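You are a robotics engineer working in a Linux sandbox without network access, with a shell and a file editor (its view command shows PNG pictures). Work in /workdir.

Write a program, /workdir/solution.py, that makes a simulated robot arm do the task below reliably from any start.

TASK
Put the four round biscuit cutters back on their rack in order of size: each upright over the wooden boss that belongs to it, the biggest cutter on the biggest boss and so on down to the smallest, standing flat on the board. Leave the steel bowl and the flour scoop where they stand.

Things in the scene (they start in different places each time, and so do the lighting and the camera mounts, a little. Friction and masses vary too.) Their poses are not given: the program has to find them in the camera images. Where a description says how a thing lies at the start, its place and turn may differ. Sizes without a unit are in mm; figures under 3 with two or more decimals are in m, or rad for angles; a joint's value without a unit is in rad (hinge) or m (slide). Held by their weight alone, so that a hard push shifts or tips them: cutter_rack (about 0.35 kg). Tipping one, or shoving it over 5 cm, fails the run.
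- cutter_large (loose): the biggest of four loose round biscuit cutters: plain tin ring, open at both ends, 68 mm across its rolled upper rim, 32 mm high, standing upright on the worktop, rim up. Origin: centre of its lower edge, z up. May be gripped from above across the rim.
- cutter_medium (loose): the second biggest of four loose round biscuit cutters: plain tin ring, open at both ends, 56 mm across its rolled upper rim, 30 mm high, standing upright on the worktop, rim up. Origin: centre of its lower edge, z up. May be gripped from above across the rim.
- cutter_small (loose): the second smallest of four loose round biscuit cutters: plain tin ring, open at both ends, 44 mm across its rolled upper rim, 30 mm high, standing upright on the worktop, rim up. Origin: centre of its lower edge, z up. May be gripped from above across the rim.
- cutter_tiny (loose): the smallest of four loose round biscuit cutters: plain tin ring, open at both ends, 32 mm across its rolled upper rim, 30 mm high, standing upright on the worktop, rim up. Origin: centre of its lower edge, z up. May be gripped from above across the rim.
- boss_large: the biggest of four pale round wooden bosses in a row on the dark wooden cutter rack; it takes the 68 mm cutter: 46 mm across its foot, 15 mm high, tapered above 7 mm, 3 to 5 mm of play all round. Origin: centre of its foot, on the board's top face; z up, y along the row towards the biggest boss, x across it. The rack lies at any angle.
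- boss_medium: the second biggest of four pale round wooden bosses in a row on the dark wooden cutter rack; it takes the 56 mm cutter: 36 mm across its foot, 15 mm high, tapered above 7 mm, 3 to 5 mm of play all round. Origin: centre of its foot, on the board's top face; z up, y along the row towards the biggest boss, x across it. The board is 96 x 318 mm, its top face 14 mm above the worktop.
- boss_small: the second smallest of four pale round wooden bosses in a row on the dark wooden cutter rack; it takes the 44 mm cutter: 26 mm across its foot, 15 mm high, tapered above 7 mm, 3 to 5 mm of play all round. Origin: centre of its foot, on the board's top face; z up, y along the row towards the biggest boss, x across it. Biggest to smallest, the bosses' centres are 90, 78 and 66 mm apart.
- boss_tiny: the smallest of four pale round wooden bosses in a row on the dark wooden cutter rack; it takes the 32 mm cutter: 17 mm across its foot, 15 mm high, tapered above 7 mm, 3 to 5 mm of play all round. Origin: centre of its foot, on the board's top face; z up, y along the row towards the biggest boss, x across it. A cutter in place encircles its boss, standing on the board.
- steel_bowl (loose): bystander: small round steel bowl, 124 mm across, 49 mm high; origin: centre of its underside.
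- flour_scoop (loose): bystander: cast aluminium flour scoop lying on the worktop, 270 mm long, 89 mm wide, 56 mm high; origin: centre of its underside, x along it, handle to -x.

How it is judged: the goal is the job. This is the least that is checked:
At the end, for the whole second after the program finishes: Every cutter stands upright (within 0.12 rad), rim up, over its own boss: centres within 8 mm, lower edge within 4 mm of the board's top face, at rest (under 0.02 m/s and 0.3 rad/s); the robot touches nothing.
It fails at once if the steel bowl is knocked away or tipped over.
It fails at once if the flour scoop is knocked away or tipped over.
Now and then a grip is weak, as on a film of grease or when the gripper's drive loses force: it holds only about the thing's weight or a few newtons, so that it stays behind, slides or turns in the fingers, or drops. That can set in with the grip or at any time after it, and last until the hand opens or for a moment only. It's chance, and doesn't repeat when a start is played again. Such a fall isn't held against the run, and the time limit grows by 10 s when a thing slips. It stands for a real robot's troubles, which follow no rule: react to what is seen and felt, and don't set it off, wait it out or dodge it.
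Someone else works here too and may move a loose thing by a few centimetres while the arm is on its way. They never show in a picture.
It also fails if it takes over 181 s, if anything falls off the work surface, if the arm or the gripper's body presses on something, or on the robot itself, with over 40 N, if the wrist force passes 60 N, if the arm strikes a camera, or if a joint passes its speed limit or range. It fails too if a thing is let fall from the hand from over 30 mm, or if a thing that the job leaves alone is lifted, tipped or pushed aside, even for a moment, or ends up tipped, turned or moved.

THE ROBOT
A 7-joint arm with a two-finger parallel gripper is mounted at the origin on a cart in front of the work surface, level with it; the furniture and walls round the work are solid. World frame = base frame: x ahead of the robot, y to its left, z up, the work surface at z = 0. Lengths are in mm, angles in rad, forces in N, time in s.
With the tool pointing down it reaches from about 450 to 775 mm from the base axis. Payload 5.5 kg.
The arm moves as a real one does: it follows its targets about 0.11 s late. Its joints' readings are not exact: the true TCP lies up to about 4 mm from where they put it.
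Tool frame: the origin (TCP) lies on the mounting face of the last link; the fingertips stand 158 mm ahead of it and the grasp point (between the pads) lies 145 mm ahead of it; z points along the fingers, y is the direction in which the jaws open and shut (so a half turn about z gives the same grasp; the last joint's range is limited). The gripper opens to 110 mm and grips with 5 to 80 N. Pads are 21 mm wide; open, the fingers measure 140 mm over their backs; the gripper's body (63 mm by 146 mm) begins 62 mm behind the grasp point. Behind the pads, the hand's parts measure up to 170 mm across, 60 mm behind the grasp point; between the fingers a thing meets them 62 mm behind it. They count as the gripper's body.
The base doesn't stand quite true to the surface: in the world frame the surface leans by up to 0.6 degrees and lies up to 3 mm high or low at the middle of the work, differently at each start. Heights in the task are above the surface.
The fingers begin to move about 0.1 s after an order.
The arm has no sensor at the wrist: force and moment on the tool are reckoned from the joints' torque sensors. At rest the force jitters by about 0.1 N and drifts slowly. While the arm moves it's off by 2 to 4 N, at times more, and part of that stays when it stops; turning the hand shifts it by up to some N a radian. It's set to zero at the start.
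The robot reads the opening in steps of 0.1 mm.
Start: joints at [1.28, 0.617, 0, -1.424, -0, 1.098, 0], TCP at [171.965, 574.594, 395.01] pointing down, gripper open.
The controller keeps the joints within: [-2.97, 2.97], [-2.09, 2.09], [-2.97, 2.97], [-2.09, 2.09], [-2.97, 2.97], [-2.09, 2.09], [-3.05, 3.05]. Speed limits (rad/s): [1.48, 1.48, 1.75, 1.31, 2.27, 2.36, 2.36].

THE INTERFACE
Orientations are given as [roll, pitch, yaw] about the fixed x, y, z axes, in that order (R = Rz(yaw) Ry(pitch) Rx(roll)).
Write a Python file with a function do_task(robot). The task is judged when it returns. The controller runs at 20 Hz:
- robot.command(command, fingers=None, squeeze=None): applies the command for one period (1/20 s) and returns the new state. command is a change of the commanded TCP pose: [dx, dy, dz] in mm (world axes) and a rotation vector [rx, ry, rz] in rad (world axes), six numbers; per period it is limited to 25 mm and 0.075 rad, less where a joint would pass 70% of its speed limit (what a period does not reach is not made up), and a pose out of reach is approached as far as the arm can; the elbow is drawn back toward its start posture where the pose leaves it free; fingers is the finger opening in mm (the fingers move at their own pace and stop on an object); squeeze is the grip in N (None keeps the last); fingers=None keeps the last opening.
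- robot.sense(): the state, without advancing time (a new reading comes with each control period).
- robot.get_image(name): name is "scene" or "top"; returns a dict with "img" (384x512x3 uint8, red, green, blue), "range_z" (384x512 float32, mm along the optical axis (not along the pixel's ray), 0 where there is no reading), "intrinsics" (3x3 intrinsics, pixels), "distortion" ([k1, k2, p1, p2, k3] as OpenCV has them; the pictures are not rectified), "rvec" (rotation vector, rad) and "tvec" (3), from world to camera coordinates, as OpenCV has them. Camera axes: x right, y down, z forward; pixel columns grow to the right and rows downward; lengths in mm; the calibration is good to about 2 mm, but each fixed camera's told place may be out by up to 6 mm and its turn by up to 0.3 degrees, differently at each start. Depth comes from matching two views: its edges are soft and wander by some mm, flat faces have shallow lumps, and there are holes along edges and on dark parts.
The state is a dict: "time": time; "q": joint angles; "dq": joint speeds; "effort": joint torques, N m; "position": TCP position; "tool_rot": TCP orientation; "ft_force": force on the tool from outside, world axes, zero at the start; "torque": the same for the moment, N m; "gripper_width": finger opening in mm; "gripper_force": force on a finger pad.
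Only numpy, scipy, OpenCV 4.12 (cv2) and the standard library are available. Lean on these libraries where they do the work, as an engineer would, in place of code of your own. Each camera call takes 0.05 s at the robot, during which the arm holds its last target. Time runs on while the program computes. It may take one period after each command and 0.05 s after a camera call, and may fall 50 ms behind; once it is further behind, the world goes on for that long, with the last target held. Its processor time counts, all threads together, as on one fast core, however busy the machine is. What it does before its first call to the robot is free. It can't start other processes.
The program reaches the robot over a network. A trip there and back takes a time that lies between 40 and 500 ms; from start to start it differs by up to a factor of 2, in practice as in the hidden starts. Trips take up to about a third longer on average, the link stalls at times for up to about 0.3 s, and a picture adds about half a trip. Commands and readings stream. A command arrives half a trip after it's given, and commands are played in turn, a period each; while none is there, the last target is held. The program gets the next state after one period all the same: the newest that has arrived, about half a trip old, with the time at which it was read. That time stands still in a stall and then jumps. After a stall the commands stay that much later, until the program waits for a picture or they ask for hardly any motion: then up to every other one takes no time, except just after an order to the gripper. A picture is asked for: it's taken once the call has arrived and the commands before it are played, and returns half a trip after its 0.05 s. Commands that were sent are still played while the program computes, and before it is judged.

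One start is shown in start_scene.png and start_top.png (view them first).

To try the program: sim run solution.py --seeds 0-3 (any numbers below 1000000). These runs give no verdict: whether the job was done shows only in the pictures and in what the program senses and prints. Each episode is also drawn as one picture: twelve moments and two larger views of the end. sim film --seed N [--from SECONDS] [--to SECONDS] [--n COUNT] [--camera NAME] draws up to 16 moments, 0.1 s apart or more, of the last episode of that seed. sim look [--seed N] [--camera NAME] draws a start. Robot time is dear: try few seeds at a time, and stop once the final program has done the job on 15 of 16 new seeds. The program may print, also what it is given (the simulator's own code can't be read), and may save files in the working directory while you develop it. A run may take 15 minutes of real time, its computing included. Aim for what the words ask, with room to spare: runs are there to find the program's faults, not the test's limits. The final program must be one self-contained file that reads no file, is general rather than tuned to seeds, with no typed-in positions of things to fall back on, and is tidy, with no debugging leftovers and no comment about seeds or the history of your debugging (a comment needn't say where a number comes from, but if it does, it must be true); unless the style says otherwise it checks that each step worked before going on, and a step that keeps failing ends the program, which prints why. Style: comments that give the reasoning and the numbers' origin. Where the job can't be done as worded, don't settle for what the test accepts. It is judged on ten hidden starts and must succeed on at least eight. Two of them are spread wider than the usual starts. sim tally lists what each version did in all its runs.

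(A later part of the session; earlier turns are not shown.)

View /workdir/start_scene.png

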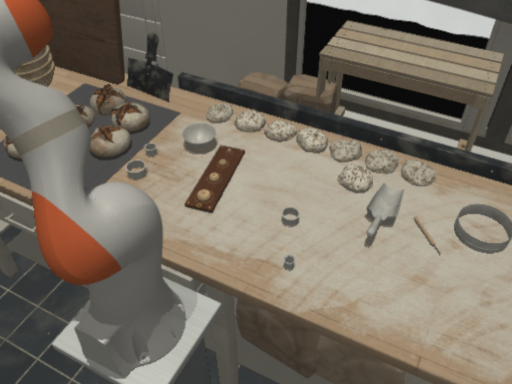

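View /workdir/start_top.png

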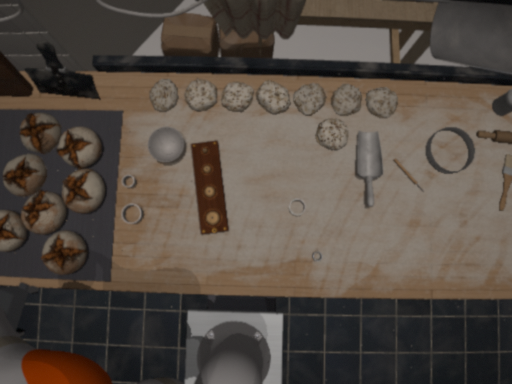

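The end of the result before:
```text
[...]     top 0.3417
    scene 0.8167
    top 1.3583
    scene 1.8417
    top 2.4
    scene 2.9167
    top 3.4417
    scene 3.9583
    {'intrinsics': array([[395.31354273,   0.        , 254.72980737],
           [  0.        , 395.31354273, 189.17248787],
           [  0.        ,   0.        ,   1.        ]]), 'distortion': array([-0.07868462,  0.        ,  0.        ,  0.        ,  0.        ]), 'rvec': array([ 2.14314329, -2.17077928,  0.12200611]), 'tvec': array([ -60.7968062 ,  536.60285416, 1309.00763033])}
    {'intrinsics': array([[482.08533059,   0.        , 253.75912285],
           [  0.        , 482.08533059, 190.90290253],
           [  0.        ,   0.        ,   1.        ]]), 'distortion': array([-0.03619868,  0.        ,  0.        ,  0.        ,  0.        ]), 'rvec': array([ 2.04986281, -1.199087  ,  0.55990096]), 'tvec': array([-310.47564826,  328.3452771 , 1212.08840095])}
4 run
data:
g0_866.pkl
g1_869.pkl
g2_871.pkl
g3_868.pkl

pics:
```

```bash
cd /workdir; cat > viz.py <<'E'
import numpy as np, cv2, pickle, glob, sys
def cloud(d):
    h,w=d['range_z'].shape
    uv=np.stack(np.meshgrid(np.arange(w),np.arange(h)),-1).reshape(-1,1,2).astype(np.float64)
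    n=cv2.undistortPoints(uv,d['intrinsics'],d['distortion']).reshape(h,w,2)
    R=cv2.Rodrigues(d['rvec'])[0]
    P=np.dstack([n,np.ones((h,w))])*d['range_z'][...,None]
    return (P-d['tvec'])@R
if __name__=='__main__':
  for i,f in enumerate(sorted(glob.glob('data/g*'))):
    D=pickle.load(open(f,'rb'))
    rows=[]
    for n,box in (('top',(90,100,420,300)),('scene',(100,100,430,300))):
        d=D[n][0]; P=cloud(d)
        R=cv2.Rodrigues(d['rvec'])[0]; print(n,-R.T@d['tvec'])
        z=cv2.applyColorMap(np.clip((P[...,2]+10)*4,0,255).astype(np.uint8),cv2.COLORMAP_TURBO); z[d['range_z']==0]=0
        c=lambda a:cv2.resize(a[box[1]:box[3],box[0]:box[2]],None,fx=3,fy=3,interpolation=cv2.INTER_NEAREST)
        rows.append(np.hstack([c(d['img'][...,::-1]),c(z)]))
        print(np.std(np.array([x['img'] for x in D[n]],float),0).mean(), np.median(np.std(np.array([x['range_z'] for x in D[n]],float),0)))
    cv2.imwrite('pics/v%d.png'%i,np.vstack(rows))
E
python3 viz.py
```

View /workdir/pics/v0.png

View /workdir/pics/v1.png

View /workdir/pics/v2.png

```text
top [ 388.73919736  -59.92715859 1350.51063258]
0.49738710408806125 2.632416615119111
scene [-450.87921788 -591.62191937 1064.44684446]
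0.40433873283413635 2.9581819257194297
top [ 399.40830512  -62.36521379 1344.35367778]
0.5195311130057693 2.692145916209401
scene [-426.02130383 -566.71845943 1075.35974556]
0.4065761723016788 2.908583115601381
top [ 376.25313888  -74.98175144 1363.0668228 ]
0.5031405550945155 2.6935543963181408
scene [-456.80025713 -577.39516175 1063.63169995]
0.4172040542307161 2.924565469629729
top [ 372.1401992   -80.14245986 1371.18472182]
0.5104938716898886 2.703146938812348
scene [-457.61370649 -593.41394608 1067.11106784]
0.4124208926344364 2.975049473158135
```

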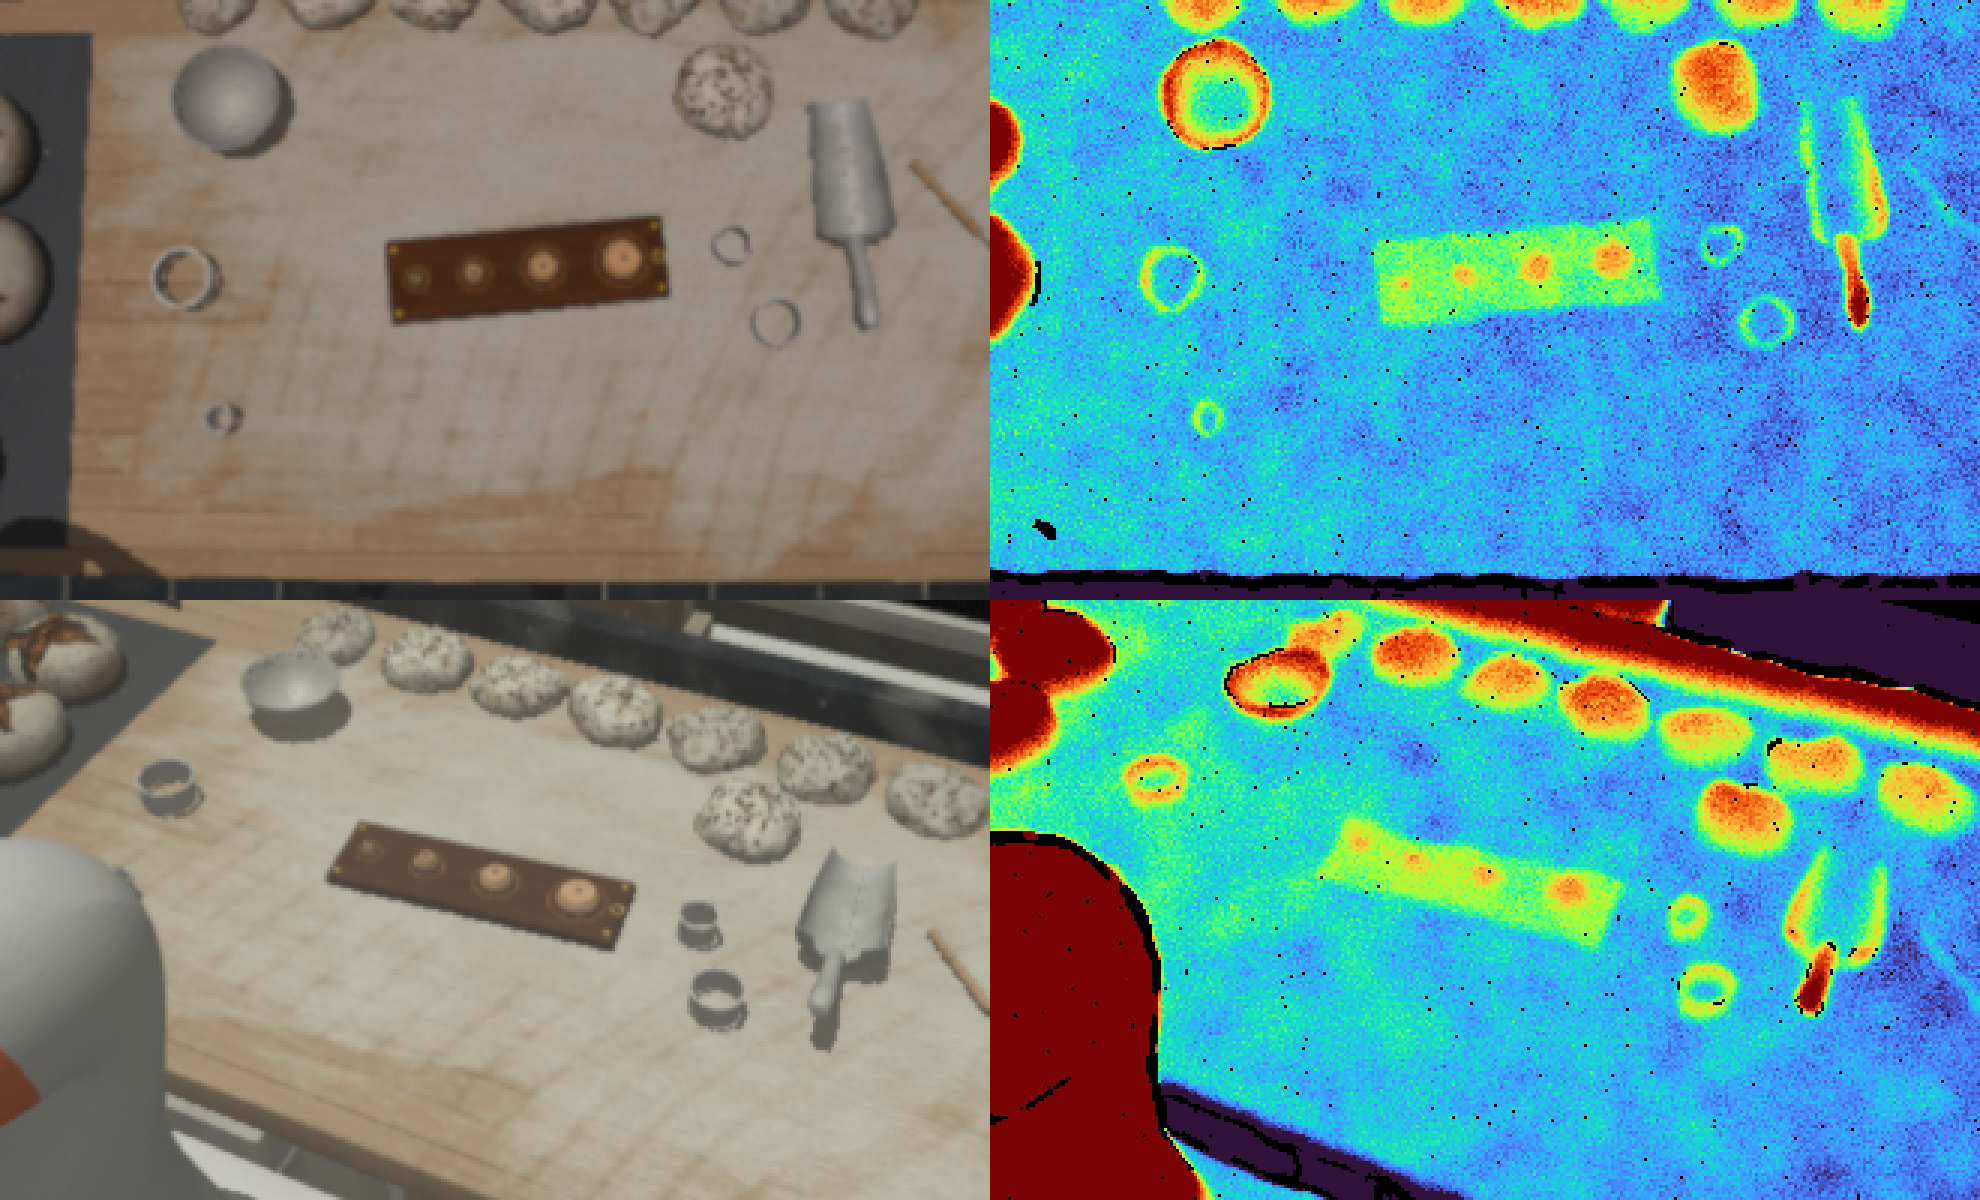

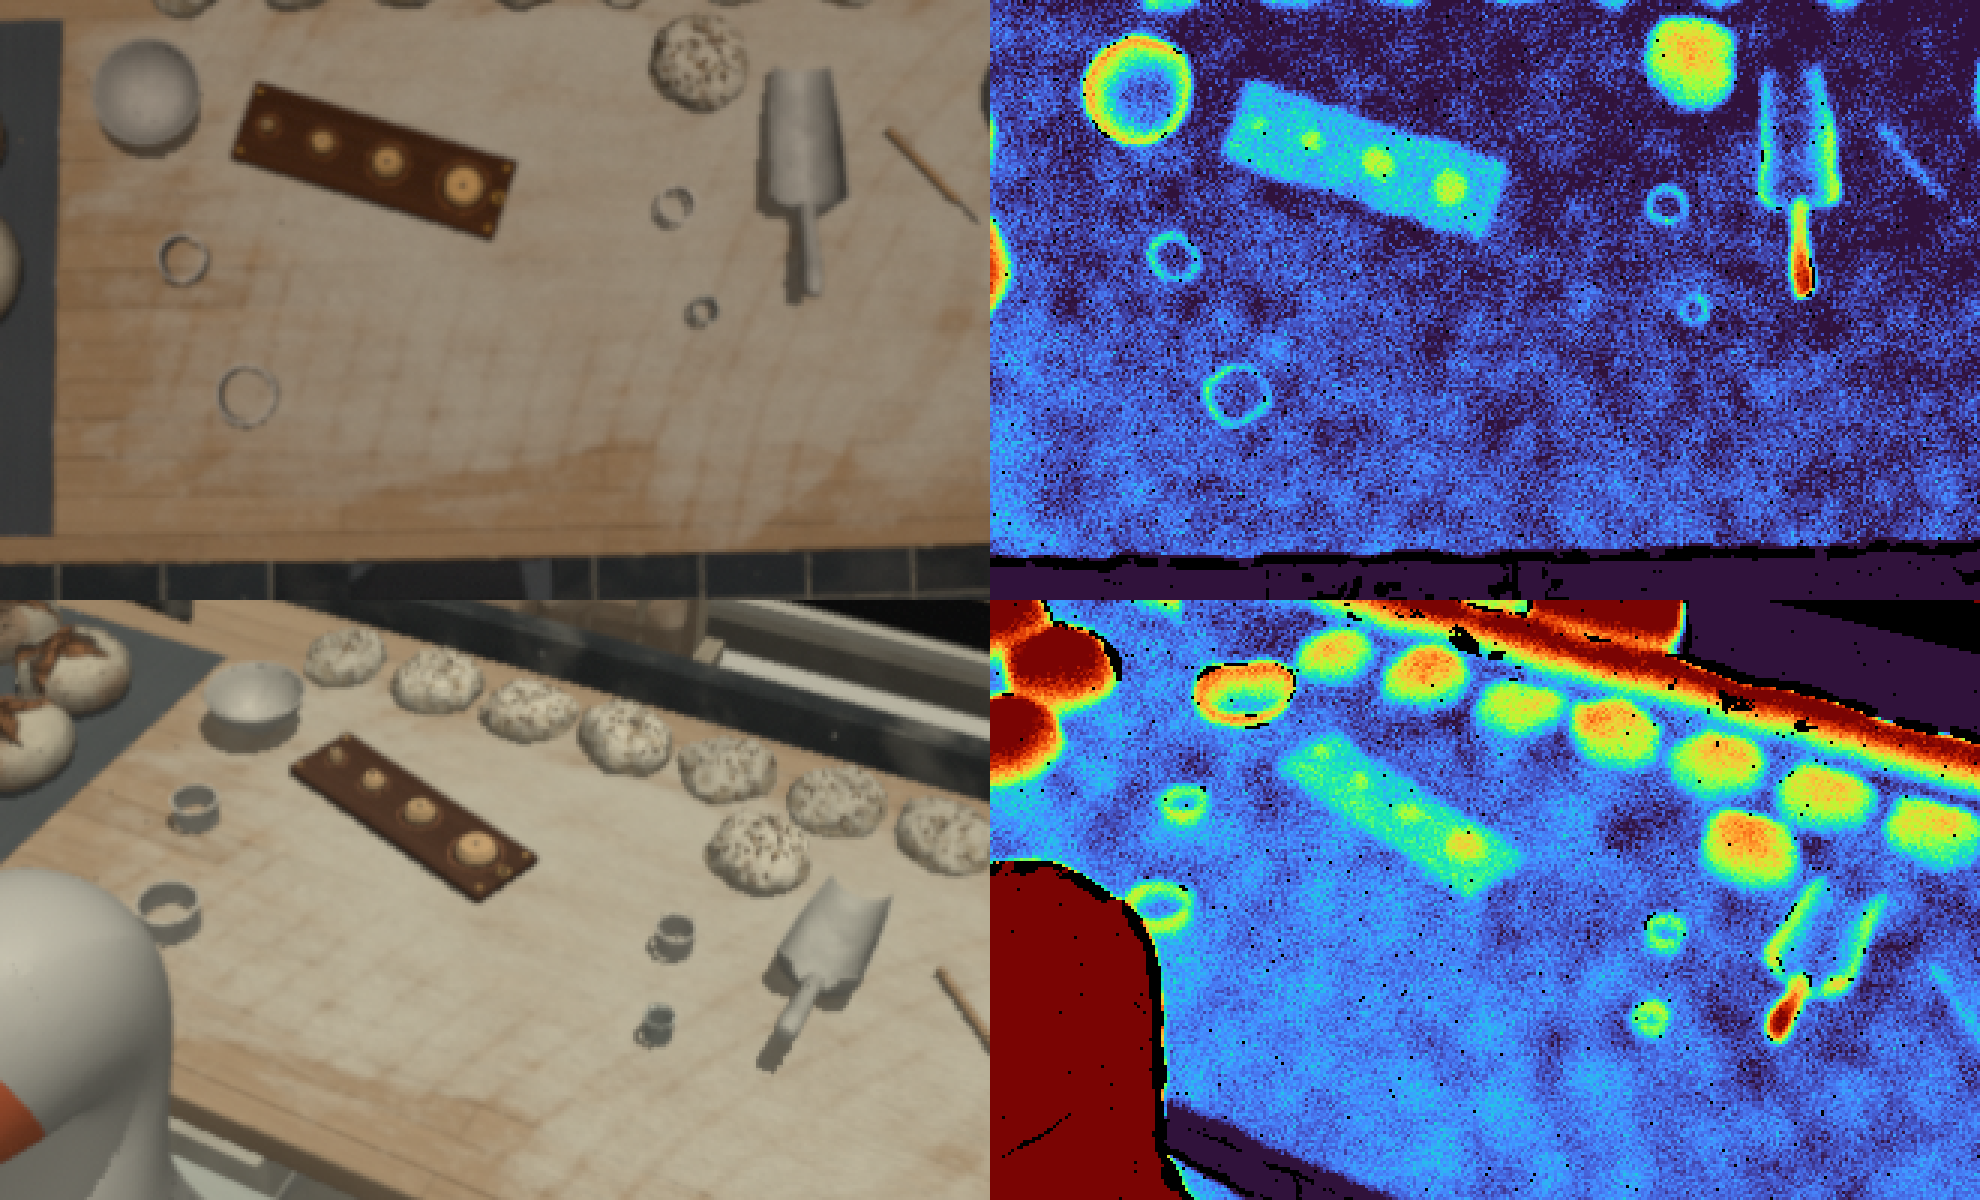

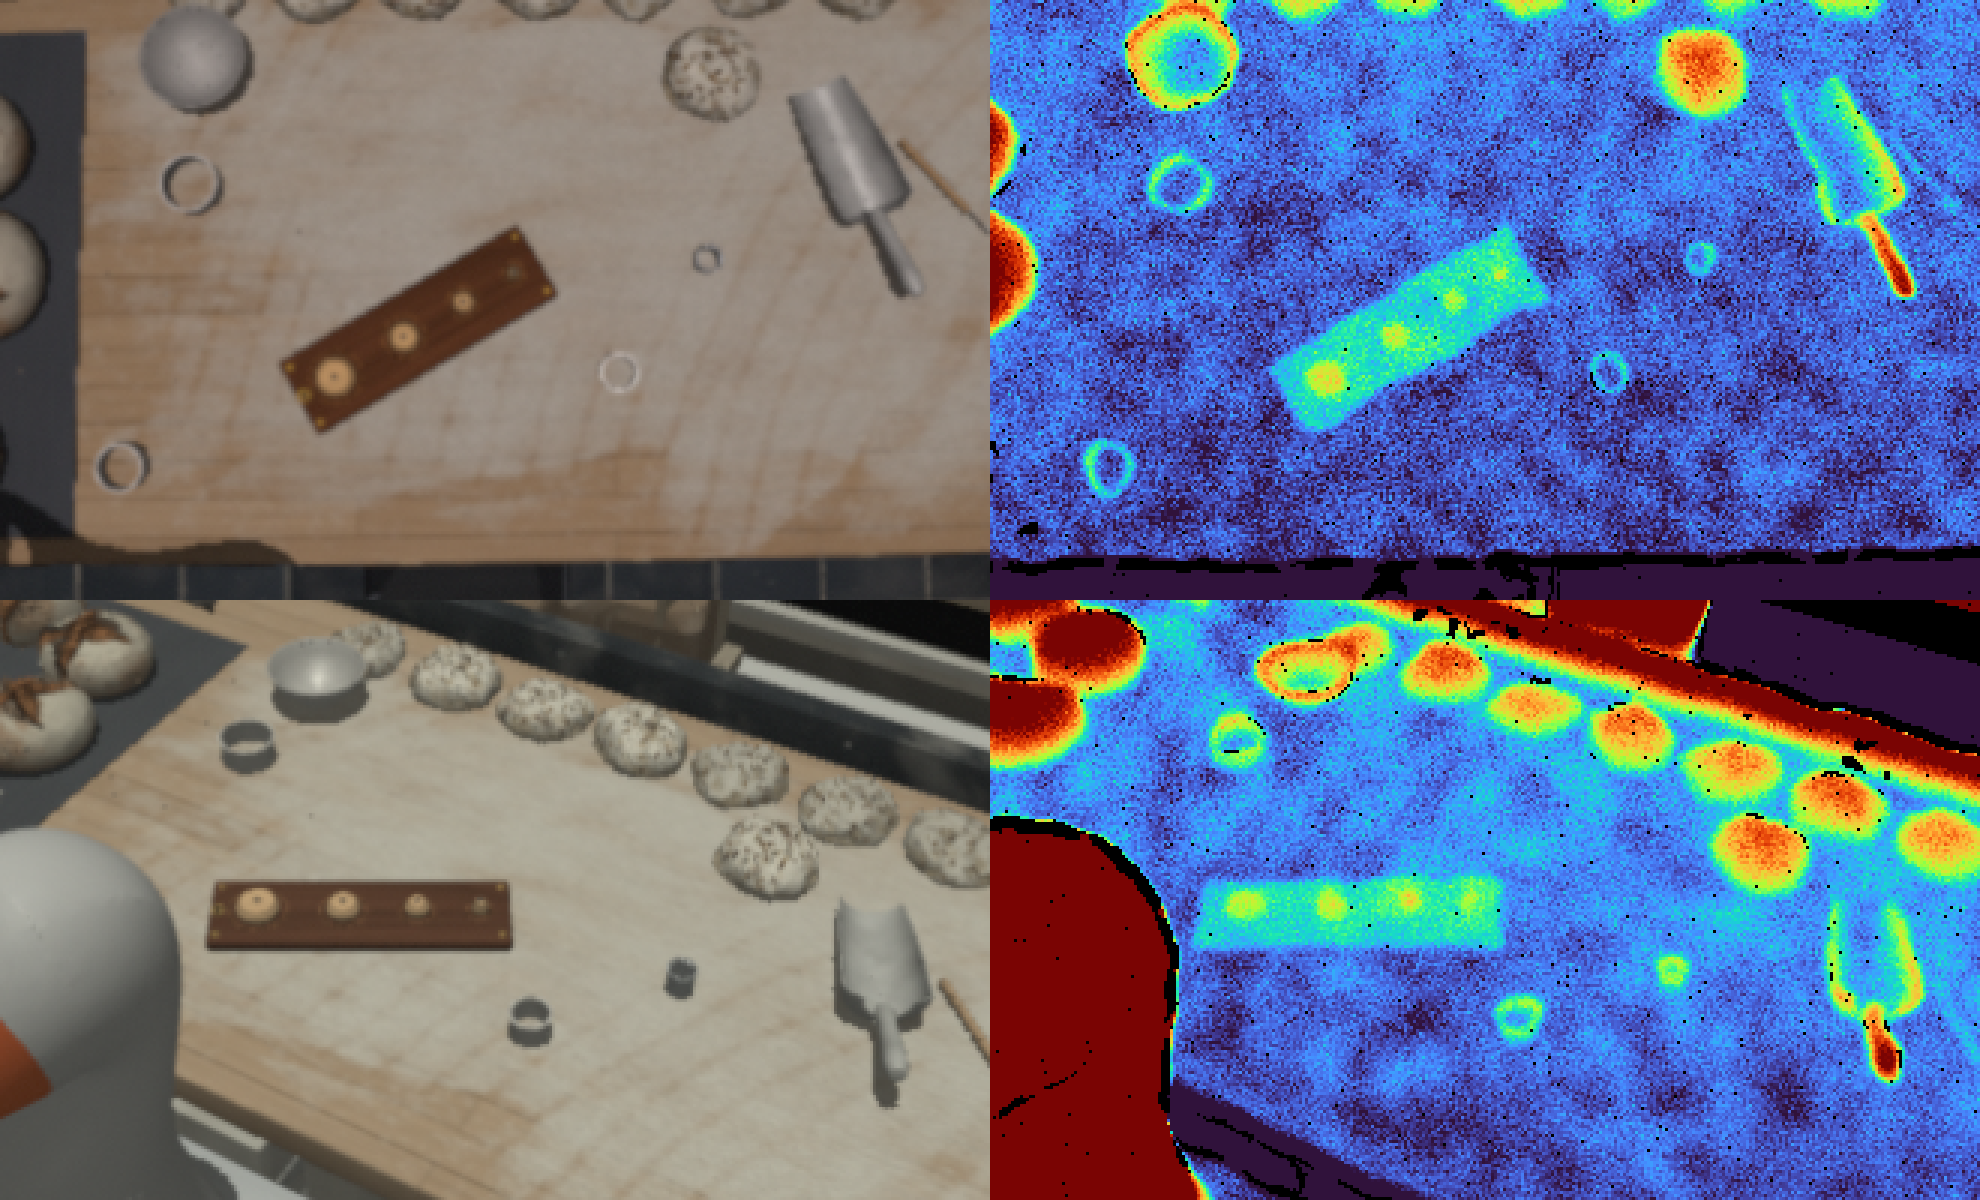

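```bash
cd /workdir; cat > v2.py <<'E'
from viz import *
pts={0:{'top':[(152,193),(165,239),(334,182),(348,207)],'scene':[(156,161),(333,207),(339,232),(290,198)]},
1:{'top':[(151,187),(173,232),(314,169),(324,204)],'scene':[(164,169),(156,203),(324,212),(319,241)]},
2:{'top':[(154,161),(131,255),(296,224),(325,186)],'scene':[(182,148),(277,240),(327,226),(186,202)]}}
rows=[]
for i,f in enumerate(sorted(glob.glob('data/g*'))[:3]):
    D=pickle.load(open(f,'rb'))
    for n in('top','scene'):
        im=np.mean([d['img'] for d in D[n]],0)[...,::-1]
        Z=[np.where(d['range_z']>0,cloud(d)[...,2],np.nan) for d in D[n]]
        zm=np.nanmean(Z,0); r=[]
        for u,v in pts[i][n]:
            c=lambda a:cv2.resize(a[v-16:v+16,u-16:u+16],None,fx=7.5,fy=7.5,interpolation=cv2.INTER_NEAREST)
            b=np.nanmedian(zm[v-25:v+25,u-25:u+25])
            col=lambda z:cv2.applyColorMap(np.clip(np.nan_to_num(z-b+5)*7,0,255).astype(np.uint8),cv2.COLORMAP_TURBO)
            r+=[c(np.clip(im*1.3,0,255).astype(np.uint8)),c(col(zm))]
        rows.append(np.hstack(r))
cv2.imwrite('pics/z.png',np.vstack(rows))
E
python3 v2.py 2>/dev/null
```

View /workdir/pics/z.png

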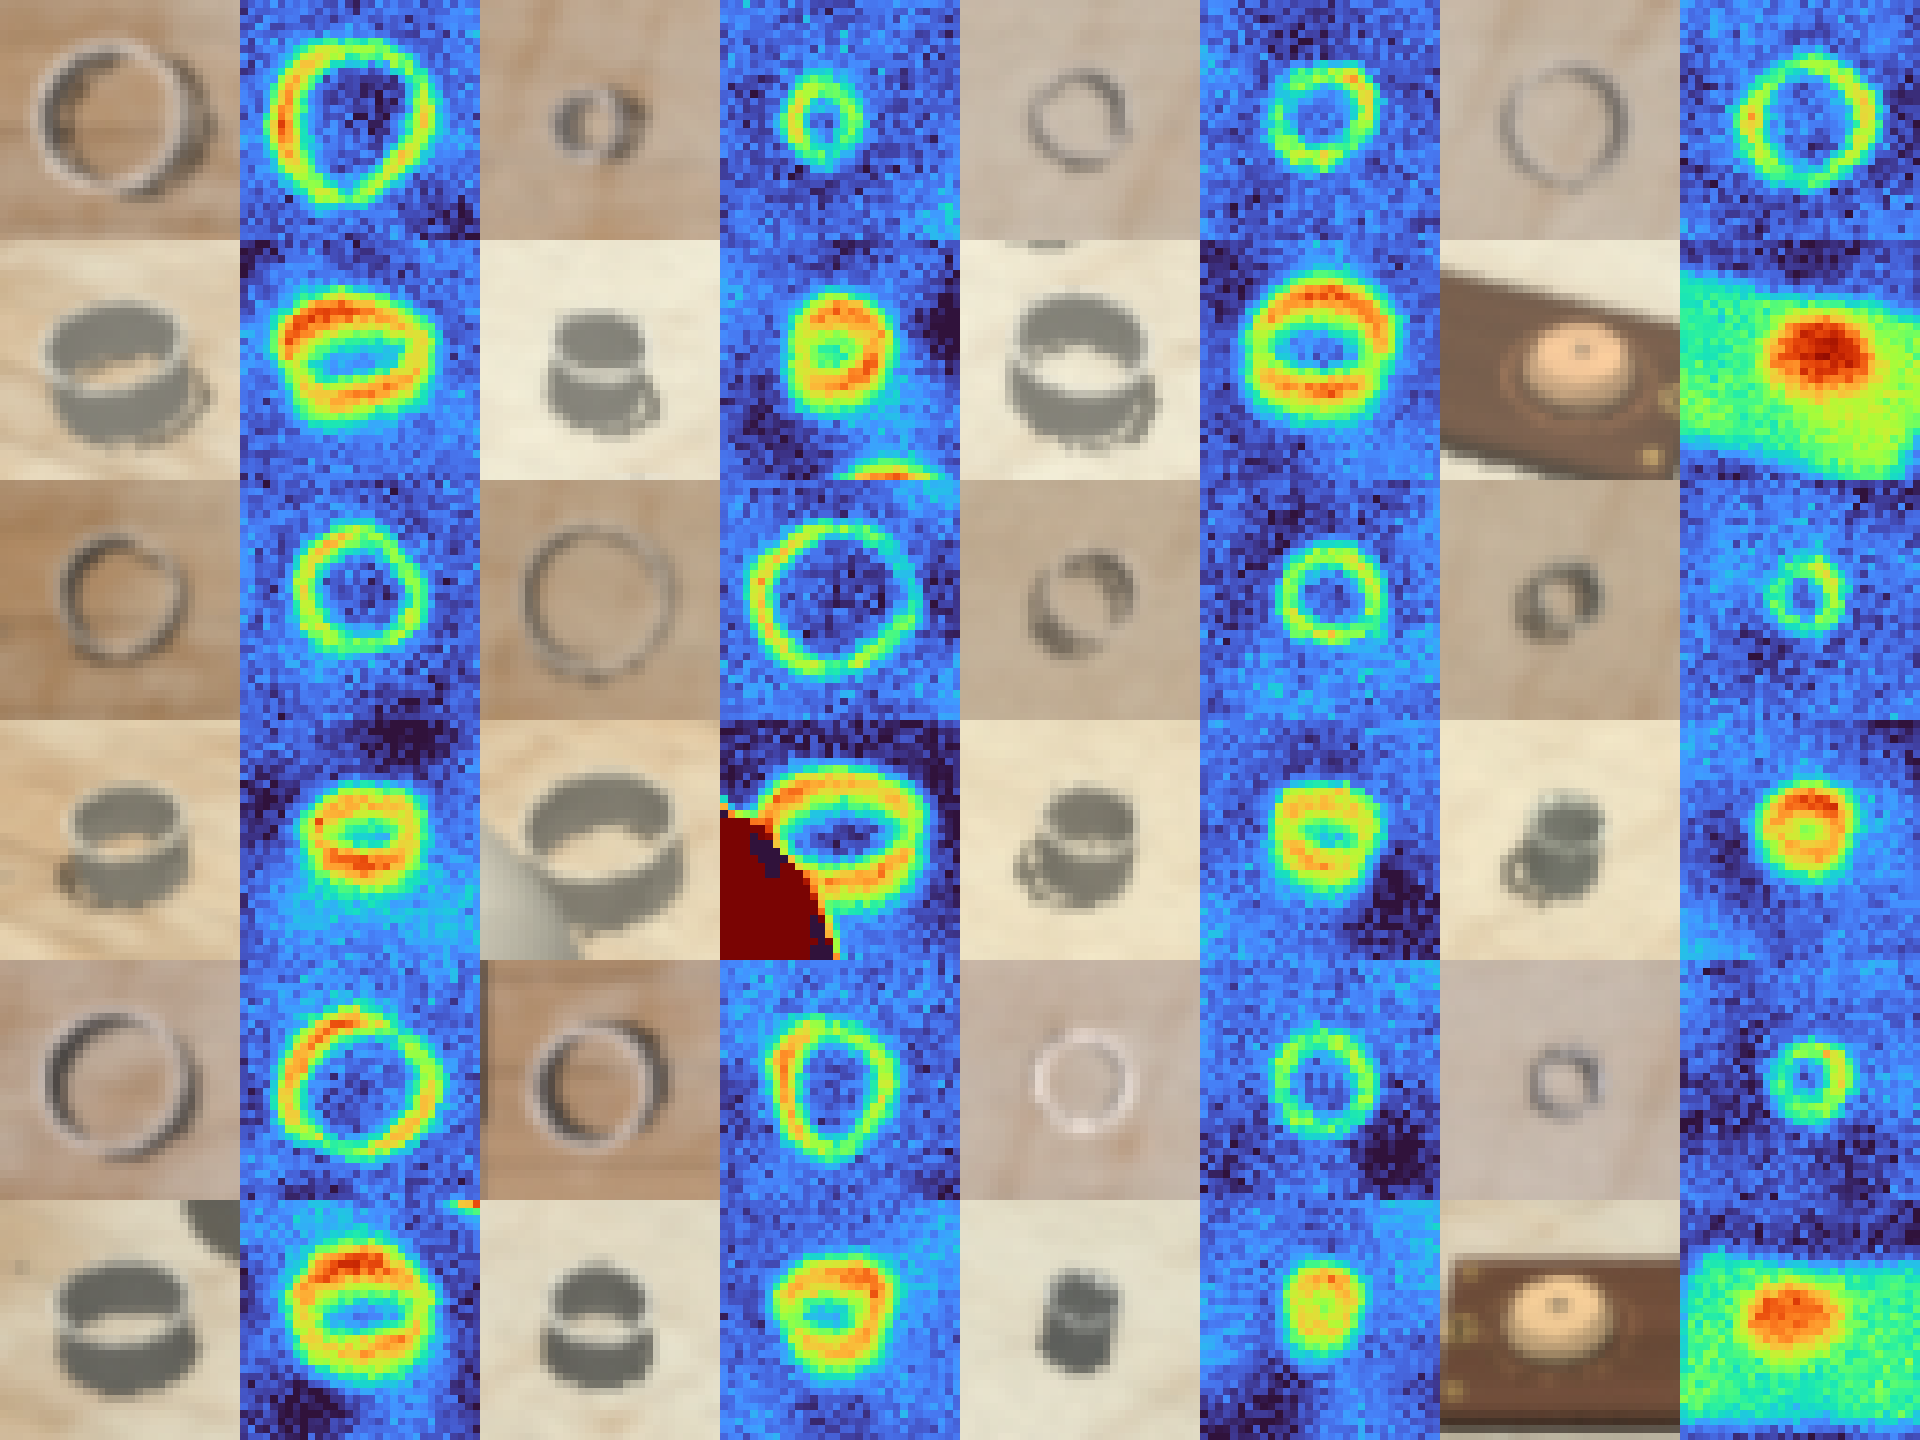

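```bash
cd /workdir; cat > perc.py <<'E'
import numpy as np, cv2
from scipy.optimize import least_squares
DIAM=np.array([68.,56,44,32]); HEI=np.array([32.,30,30,30]); BOSS=np.array([46.,36,26,17])
ALONG=np.array([0,-90.,-168,-234])
CELL=2.; X0,X1,Y0,Y1=250,950,-700,700
GX,GY=np.meshgrid(np.arange(X0,X1,CELL),np.arange(Y0,Y1,CELL),indexing='ij')
class Cam:
    def __init__(s,d):
        s.K=d['intrinsics']; s.dist=d['distortion']; R=cv2.Rodrigues(d['rvec'])[0]; s.R=R
        s.eye=-R.T@d['tvec']
        h,w=d['range_z'].shape
        uv=np.stack(np.meshgrid(np.arange(w),np.arange(h)),-1).astype(float)
        s.rays=s.ray(uv)
        P=(s.eye+s.rays*d['range_z'][...,None])[::2,::2].reshape(-1,3)
        r=np.hypot(P[:,0],P[:,1])
        P=P[(P[:,0]>350)&(r<800)&(abs(P[:,1])<450)&(abs(P[:,2])<25)]
        A=np.c_[P[:,:2],np.ones(len(P))]; c=np.array([0,0,np.median(P[:,2])])
        for t in (12,8,6,6,6):
            k=abs(P[:,2]-A@c)<t; c=np.linalg.lstsq(A[k],P[k,2],rcond=None)[0]
        s.plane=c
        L=cv2.Rodrigues(np.array([-c[1],c[0],0]))[0]
        piv=np.array([600,0,c@[600,0,1]])
        s.eye=L@(s.eye-piv)+[600,0,0]; s.R=R@L.T; s.rays=s.rays@L.T
    def ray(s,uv):
        n=cv2.undistortPoints(uv.reshape(-1,1,2),s.K,s.dist).reshape(uv.shape)
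        return np.concatenate([n,np.ones(n.shape[:-1]+(1,))],-1)@s.R
    def proj(s,P):
        c=(np.asarray(P,float)-s.eye)@s.R.T; n=c[...,:2]/c[...,2:]
        r2=(n**2).sum(-1,keepdims=True)
        return n*(1+s.dist[0]*r2)*s.K[0,0]+s.K[:2,2]
    def height(s,d):
        return np.where(d['range_z']>0,s.eye[2]+s.rays[...,2]*d['range_z'],np.nan).astype(np.float32)
    def ortho(s,im,z):
        m=s.proj(np.dstack([GX,GY,np.full_like(GX,z)])).astype(np.float32)
        return cv2.remap(im,m,None,cv2.INTER_LINEAR)
def fill(h):
    ok=np.isfinite(h).astype(np.float32); z=np.nan_to_num(h)
    return np.where(ok>0,z,cv2.blur(z,(5,5))/np.maximum(cv2.blur(ok,(5,5)),1e-3))
def find_rings(H):
    out=[]
    for i,D in enumerate(DIAM):
        n=int((D/2+14)/CELL); r=np.hypot(*np.mgrid[-n:n+1,-n:n+1])*CELL
        T=np.exp(-.5*((r-D/2+2)/4.5)**2).astype(np.float32)
        m=(r<=n*CELL).astype(np.float32); T=(T-T[m>0].mean())*m; 
        num=cv2.filter2D(H,-1,T); s1=cv2.filter2D(H,-1,m); s2=cv2.filter2D(H*H,-1,m)
        var=s2-s1**2/m.sum()+m.sum()*1
        out.append((num/np.sqrt(var*(T*T).sum()),num/(T*T).sum()))
    return out
SS=3
class Patch:
    def __init__(s,cam,img,pts,pad):
        uv=cam.proj(pts); a=np.floor(uv.min(0)-pad).astype(int); b=np.ceil(uv.max(0)+pad).astype(int)+1
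        s.img=img[a[1]:b[1],a[0]:b[0]].astype(np.float32); h,w=s.img.shape[:2]; s.a=a;s.b=b
        u=a[0]+(np.arange(w*SS)+.5)/SS-.5; v=a[1]+(np.arange(h*SS)+.5)/SS-.5
        r=cam.ray(np.stack(np.meshgrid(u,v),-1)); sl=r[...,:2]/r[...,2:]
        g=cam.eye[:2]-sl*cam.eye[2]
        s.slope=(sl[...,0]+1j*sl[...,1]).astype(np.complex64); s.g=(g[...,0]+1j*g[...,1]).astype(np.complex64)
        s.shape=(w,h)
        yy,xx=np.mgrid[-1:1:h*1j,-1:1:w*1j]; s.base=[np.ones(h*w),xx.ravel(),yy.ravel()]
    def px(s,m,blur=0.6):
        return cv2.resize(cv2.GaussianBlur(m.astype(np.float32),(0,0),blur*SS),s.shape,interpolation=cv2.INTER_AREA).ravel()
    def resid(s,layers,w=None,blur=.6):
        A=np.stack(s.base+[s.px(l,blur) for l in layers],1); Y=s.img.reshape(-1,3)
        if w is not None: A=A*w[:,None]; Y=Y*w[:,None]
        c=np.linalg.solve(A.T@A+1e-2*np.eye(A.shape[1]),A.T@Y); s.c=c
        return (Y-A@c)
soft=lambda d:np.clip(d/1.5+.5,0,1)
def tube(p,s,H,ro,ri):
    t=np.clip(-(p*np.conj(s)).real/(abs(s)**2+1e-9),0,H)
    return soft(ro-abs(p+t*s))*soft(np.maximum(abs(p),abs(p+H*s))-ri)
def ring_layers(P,c,l,D,H,z0=0,wall=2.,rimw=3.5,wt=1.):
    p=P.g+z0*P.slope-c; R=D/2
    d=abs(p+(H-1.5)*P.slope); rim=soft(R-d)*soft(d-(R-rimw))
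    w=tube(p,P.slope,H-2,R-wall+wt/2,R-wall-wt/2)*(1-rim)
    d=abs(p+(H-1.5)*l)
    sh=np.maximum(tube(p,l,H,R-wall+wt/2,R-wall-wt/2),soft(R-d)*soft(d-(R-rimw)))*(1-rim-w)
    return [rim,w,sh]
def fit_ring(cam,img,xy,i,z0=0,**k):
    D,H=DIAM[i],HEI[i]; a=np.linspace(0,6.28,12)
    pts=np.array([[xy[0]+(D/2+6)*np.cos(t),xy[1]+(D/2+6)*np.sin(t),z] for t in a for z in(z0,z0+H)])
    P=Patch(cam,img,pts,3); blur=k.pop('blur',.6)
    f=lambda x:P.resid(ring_layers(P,complex(xy[0]+x[0],xy[1]+x[1]),complex(x[2],x[3])/30,D,H,z0,**k),blur=blur).ravel()
    best=None
    for l in ((0,6),(0,-6),(-6,0),(6,0)):
        r=least_squares(lambda x:f(x-100),np.array([0,0,*l])+100.,diff_step=2e-3,max_nfev=15,xtol=2e-4,method='trf')
        if best is None or r.cost<best.cost: best=r
    x=best.x-100; res=f(x)
    return xy+x[:2],x[2:],res.std(),P,res
E
cat > t1.py <<'E'
from perc import *
import pickle,glob,time
rows=[]
for f in sorted(glob.glob('data/g*')):
    D=pickle.load(open(f,'rb')); print(f)
    top=Cam(D['top'][0]); sc=Cam(D['scene'][0]); print(top.plane,sc.plane)
    H=np.clip(top.ortho(fill(top.height(D['top'][0])),22),-10,60)
    S=find_rings(H); row=[]
    for i,(s,a) in enumerate(S):
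        s=s.copy(); s[np.hypot(GX,GY)>850]=0
        k=np.unravel_index(s.argmax(),s.shape); xy=np.array([GX[k],GY[k]])
        s2=s.copy(); s2[np.hypot(GX-xy[0],GY-xy[1])<25]=0
        print(i,xy,'ncc %.2f amp %.1f next %.2f'%(s[k],a[k],s2.max()),np.round([q[0][k] for q in S],2))
        t=time.time()
        o=[]
        for cam,n in((top,'top'),(sc,'scene')):
            c,l,e,P,res=fit_ring(cam,D[n][0]['img'],xy,i); o.append(c)
            print('    ',n,(c-xy).round(1),l.round(1),round(e,1))
            R=lambda a:cv2.resize(np.clip(a,0,255).astype(np.uint8)[...,::-1],(120,120),interpolation=cv2.INTER_NEAREST)
            row.append(np.vstack([R(P.img),R(P.img-res.reshape(P.img.shape)),R(128+3*res.reshape(P.img.shape))]))
        print('      diff',(o[1]-o[0]).round(1),time.time()-t)
    rows.append(np.hstack(row))
cv2.imwrite('pics/z.png',np.vstack([np.hstack(rows[:2]),np.hstack(rows[2:])]))
E
OMP_NUM_THREADS=1 python3 t1.py
```

View /workdir/pics/z.png

```text
data/g0_866.pkl
[2.59071041e-04 6.96584345e-03 4.25061006e+00] [-8.18184961e-03  9.91405072e-03  1.26625886e+01]
0 [546. 300.] ncc 0.80 amp 15.8 next 0.37 [ 0.8   0.17 -0.54 -0.52]
     top [-0.7 -1.2] [0.3 8.2] 6.1
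     scene [-8.8 -4.6] [1.5 9.3] 5.3
      diff [-8.1 -3.4] 0.25552868843078613
1 [ 498. -372.] ncc 0.84 amp 13.7 next 0.35 [ 0.36  0.84  0.19 -0.7 ]
     top [-0.2 -0. ] [2.6 4. ] 3.5
     scene [-8.  -2.2] [1.3 5.8] 8.5
      diff [-7.8 -2.2] 0.3406057357788086
2 [ 586. -322.] ncc 0.80 amp 13.3 next 0.43 [-0.27  0.3   0.8   0.2 ]
     top [ 1.2 -1.1] [1.9 4.7] 3.5
     scene [-7.  -3.2] [1.8 6.8] 4.5
      diff [-8.1 -2.1] 0.26043057441711426
3 [388. 254.] ncc 0.84 amp 13.8 next 0.76 [-0.39 -0.24  0.39  0.84]
     top [ 0.5 -1. ] [0.6 7.3] 5.0
     scene [-8.  -9.5] [23.3 25.1] 7.9
      diff [-8.5 -8.5] 0.3625619411468506
data/g1_869.pkl
[-0.01070439  0.00326724 -0.55785891] [-0.00715201  0.00379486  3.33363353]
0 [388. 208.] ncc 0.81 amp 12.7 next 0.35 [ 0.81  0.24 -0.54 -0.53]
     top [0.7 0.1] [ 6.8 -5.7] 3.7
     scene [ 8.1 -4.8] [37.3 -1.5] 8.3
      diff [ 7.4 -4.9] 0.4967372417449951
1 [544. 280.] ncc 0.80 amp 13.1 next 0.41 [ 0.22  0.8   0.42 -0.59]
     top [-1.1  1.3] [ 6.6 -5.1] 4.9
     scene [ 6.3 -3.4] [ 5.5 -5.8] 5.4
      diff [ 7.4 -4.6] 0.33890366554260254
2 [ 592. -280.] ncc 0.87 amp 13.9 next 0.50 [-0.3   0.25  0.87  0.29]
     top [1.6 1.3] [ 5.4 -6.3] 3.5
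     scene [10.1 -2.2] [ 6.6 -5.5] 4.8
      diff [ 8.5 -3.5] 0.22913432121276855
3 [ 474. -306.] ncc 0.80 amp 11.5 next 0.74 [-0.29 -0.24  0.26  0.8 ]
     top [-1.1 -0.4] [ 5.3 -5. ] 3.0
     scene [ 7.1 -5.1] [ 4.6 -7.2] 5.6
      diff [ 8.2 -4.7] 0.19541096687316895
data/g2_871.pkl
[ 8.75596561e-03  2.47909446e-04 -7.66359290e+00] [ 1.34497499e-02  6.91811680e-04 -7.63238665e+00]
0 [640. 286.] ncc 0.78 amp 15.1 next 0.38 [ 0.78  0.45 -0.43 -0.66]
     top [ 1.2 -0.7] [-0.9  1.8] 5.2
     scene [-1.4  2.3] [-19.9  51.9] 14.6
      diff [-2.5  3.1] 0.2726778984069824
1 [316. 362.] ncc 0.77 amp 13.8 next 0.45 [ 0.24  0.77  0.35 -0.57]
     top [ 0.2 -1.1] [-2.5  1.7] 7.8
     scene [15.2 33.8] [31.7 39.3] 8.3
      diff [14.9 34.9] 0.33343935012817383
2 [ 418. -206.] ncc 0.77 amp 10.6 next 0.43 [-0.3   0.1   0.77  0.46]
     top [-1.   0.6] [-5.1  8.9] 4.0
     scene [-0.2  6.3] [-1.6 -0.4] 4.1
      diff [0.8 5.7] 0.20555377006530762
3 [ 548. -314.] ncc 0.82 amp 12.2 next 0.77 [-0.36 -0.26  0.3   0.82]
     top [-1.7  3.6] [-3.4  2.6] 3.6
     scene [-3.8  8.3] [39.1  6.9] 4.2
      diff [-2.1  4.7] 0.2227928638458252
data/g3_868.pkl
[0.0043671  0.0095218  1.00514476] [0.00499701 0.01015708 0.06447478]
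0 [ 642. -316.] ncc 0.80 amp 14.0 next 0.33 [ 0.8   0.38 -0.51 -0.61]
     top [-1.8  2.5] [ 0.8 16.7] 4.9
     scene [-10.2   8.8] [ 3.  16.7] 17.4
      diff [-8.4  6.3] 0.33315563201904297
1 [642. 292.] ncc 0.75 amp 13.1 next 0.52 [ 0.12  0.75  0.49 -0.55]
     top [1.6 2.1] [ 2.3 17.7] 6.2
     scene [-7.2  7.2] [ 3.5 18. ] 9.1
      diff [-8.8  5.1] 0.216461181640625
2 [ 478. -338.] ncc 0.79 amp 12.4 next 0.51 [-0.17  0.51  0.79 -0.14]
     top [1.5 1.5] [ 0.9 16.7] 4.3
     scene [-5.7  7.3] [ 3.2 16.6] 6.4
      diff [-7.2  5.8] 0.23267197608947754
3 [468. 314.] ncc 0.82 amp 12.1 next 0.74 [-0.34 -0.29  0.2   0.82]
     top [-0.4  1.5] [ 0.9 16.3] 6.0
     scene [-8.9  5.6] [ 1.5 17.1] 6.3
      diff [-8.5  4.1] 0.16488075256347656
```

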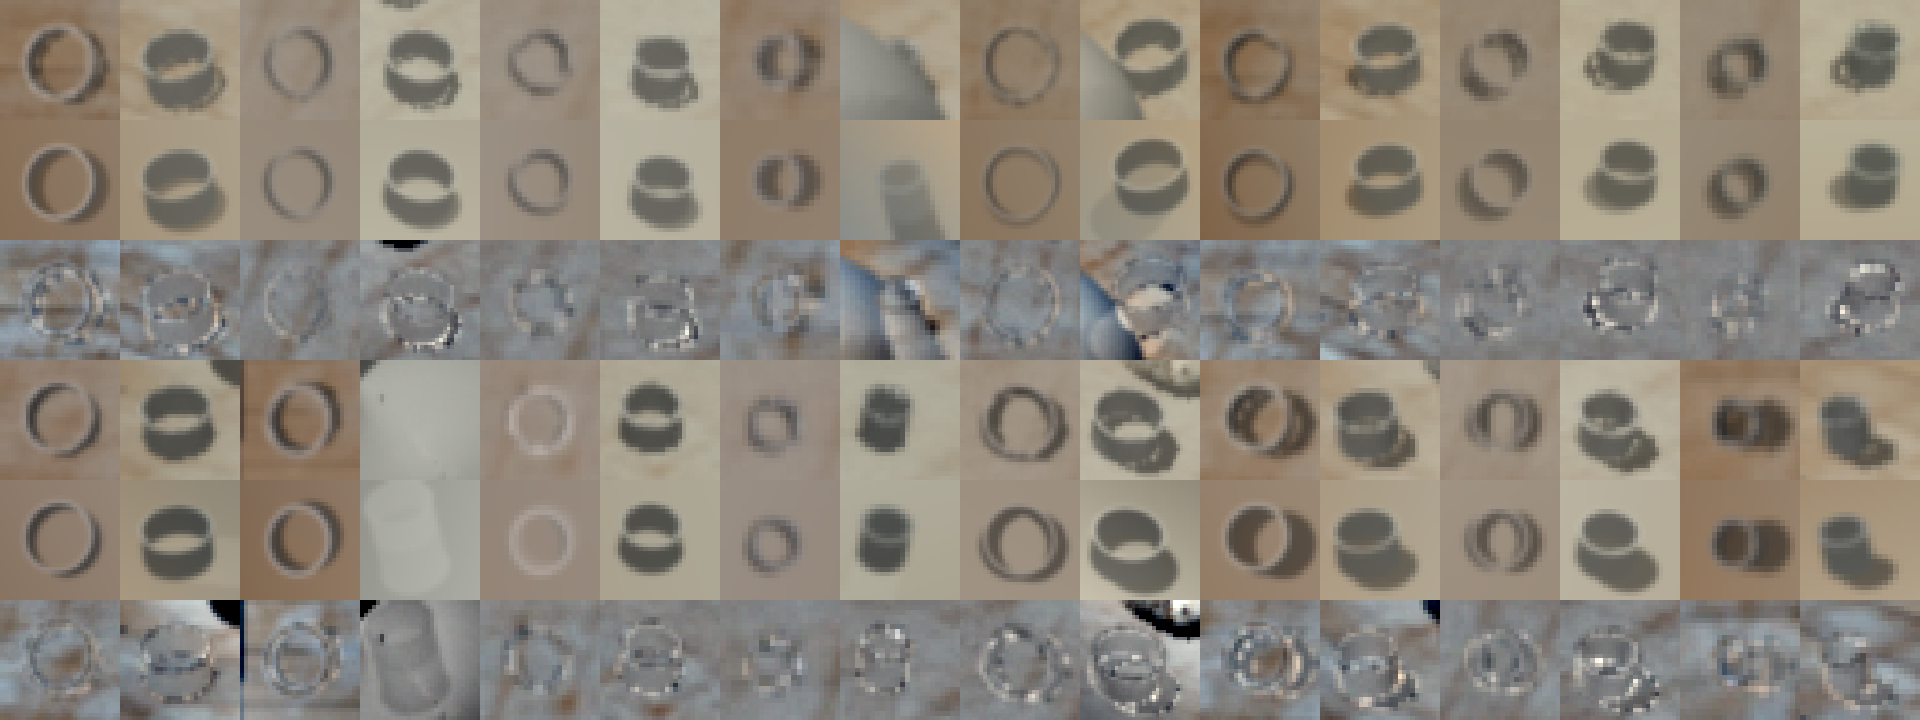

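```bash
cd /workdir; cat perc.py > exp1.py; cat >> exp1.py <<'E'
import pickle
from scipy.spatial.transform import Rotation as Rot
def do_task(robot):
    log=[]; pics={}
    s=robot.sense(); P=s['position'].copy(); R=Rot.from_euler('xyz',s['tool_rot'])
    st={'P':P,'R':R,'yaw':s['tool_rot'][2],'tag':''}
    def step(p,yaw,**k):
        Rn=Rot.from_euler('xyz',[np.pi,0,yaw])
        s=robot.command(np.r_[p-st['P'],(Rn*st['R'].inv()).as_rotvec()],**k)
        st.update(P=np.array(p,float),R=Rn,yaw=yaw); log.append((st['tag'],st['P'],yaw,s)); return s
    def hold(n,**k):
        for _ in range(n): s=step(st['P'],st['yaw'],**k)
        return s
    def move(p,yaw,T):
        a=st['P']; A=np.array([np.hypot(*a[:2]),np.arctan2(a[1],a[0]),a[2],st['yaw']]); B=np.array([np.hypot(*p[:2]),np.arctan2(p[1],p[0]),p[2],yaw])
        n=int(T*20)
        for k in range(1,n+1):
            c=A+(B-A)*(1-np.cos(np.pi*k/n))/2
            step(np.array([c[0]*np.cos(c[1]),c[0]*np.sin(c[1]),c[2]]),c[3])
    def snap(n): pics[n]=(robot.get_image('top'),robot.get_image('scene'),robot.sense())
    snap('start')
    st['tag']='go'; yaw=-np.pi-0.6
    move([420,-250,260],yaw,4); hold(15,fingers=0,squeeze=20); hold(10)
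    st['tag']='down'; move([420,-250,175],yaw,1.5); hold(15)
    st['tag']='touch'; f0=robot.sense()['ft_force']
    for k in range(150):
        s=step(st['P']+[0,0,-.25],yaw)
        if s['ft_force'][2]-f0[2]>6: break
    hold(15); st['tag']='up'
    move([420,-250,225],yaw,1.2)
    c=[494,-373]
    move([*c,210],yaw,1.2); hold(20,fingers=90); snap('hover')
    st['tag']='d2'; move([*c,173],yaw,1.5); hold(8)
    st['tag']='pinch'; hold(25,fingers=30,squeeze=10); snap('pinch')
    st['tag']='open'; hold(15,fingers=80)
    st['tag']='turn'; yaw+=np.pi/2; move([*c,173],yaw,2); hold(8)
    st['tag']='pinch2'; hold(25,fingers=30,squeeze=10); hold(10,squeeze=25)
    st['tag']='lift'; move([*c,213],yaw,1); hold(10); snap('lift')
    st['tag']='set'; move([*c,180],yaw,1); hold(12);f0=robot.sense()['ft_force']
    for k in range(60):
        s=step(st['P']+[0,0,-.4],yaw)
        if s['ft_force'][2]-f0[2]>6: break
    hold(15); st['tag']='rel'; hold(15,fingers=80); move([*c,220],yaw,1); move([560,-230,230],yaw,1.5); hold(10); snap('after')
    pickle.dump((log,pics),open('data/exp1.pkl','wb'))
E
sim run exp1.py --seeds 0; python3 - <<'E'
import pickle,numpy as np
np.set_printoptions(precision=2,suppress=True,linewidth=200)
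log,pics=pickle.load(open('/workdir/data/exp1.pkl','rb'))
for k,(tag,P,yaw,s) in enumerate(log):
    if k%(2 if tag in('pinch','set','open') else 5)==0: print(tag,'%.2f'%s['time'],P,s['position']-P,'%.3f'%((s['tool_rot'][2]-yaw+np.pi)%(2*np.pi)-np.pi),s['ft_force'],s['gripper_width'],round(s['gripper_force'],1),s['q'] if k%20==0 else '')
E
ls pics
```

```text
seed 0: stopped at 11.56 s: the force at the wrist passed 60 N (11.56 s)
  peaks (forces smoothed over 0.04 s; joint_speed as a share of its limit): {'wrist_N': 60.14, 'joint_speed': 0.41}
seed 0 drawn, picture: /workdir/pics/film_5_0.png
1 run
film_5_0.png
v0.png
v1.png
v2.png
v3.png
z.png
Traceback (most recent call last):
  File "<stdin>", line 3, in <module>
FileNotFoundError: [Errno 2] No such file or directory: '/workdir/data/exp1.pkl'
```

View /workdir/pics/film_5_0.png

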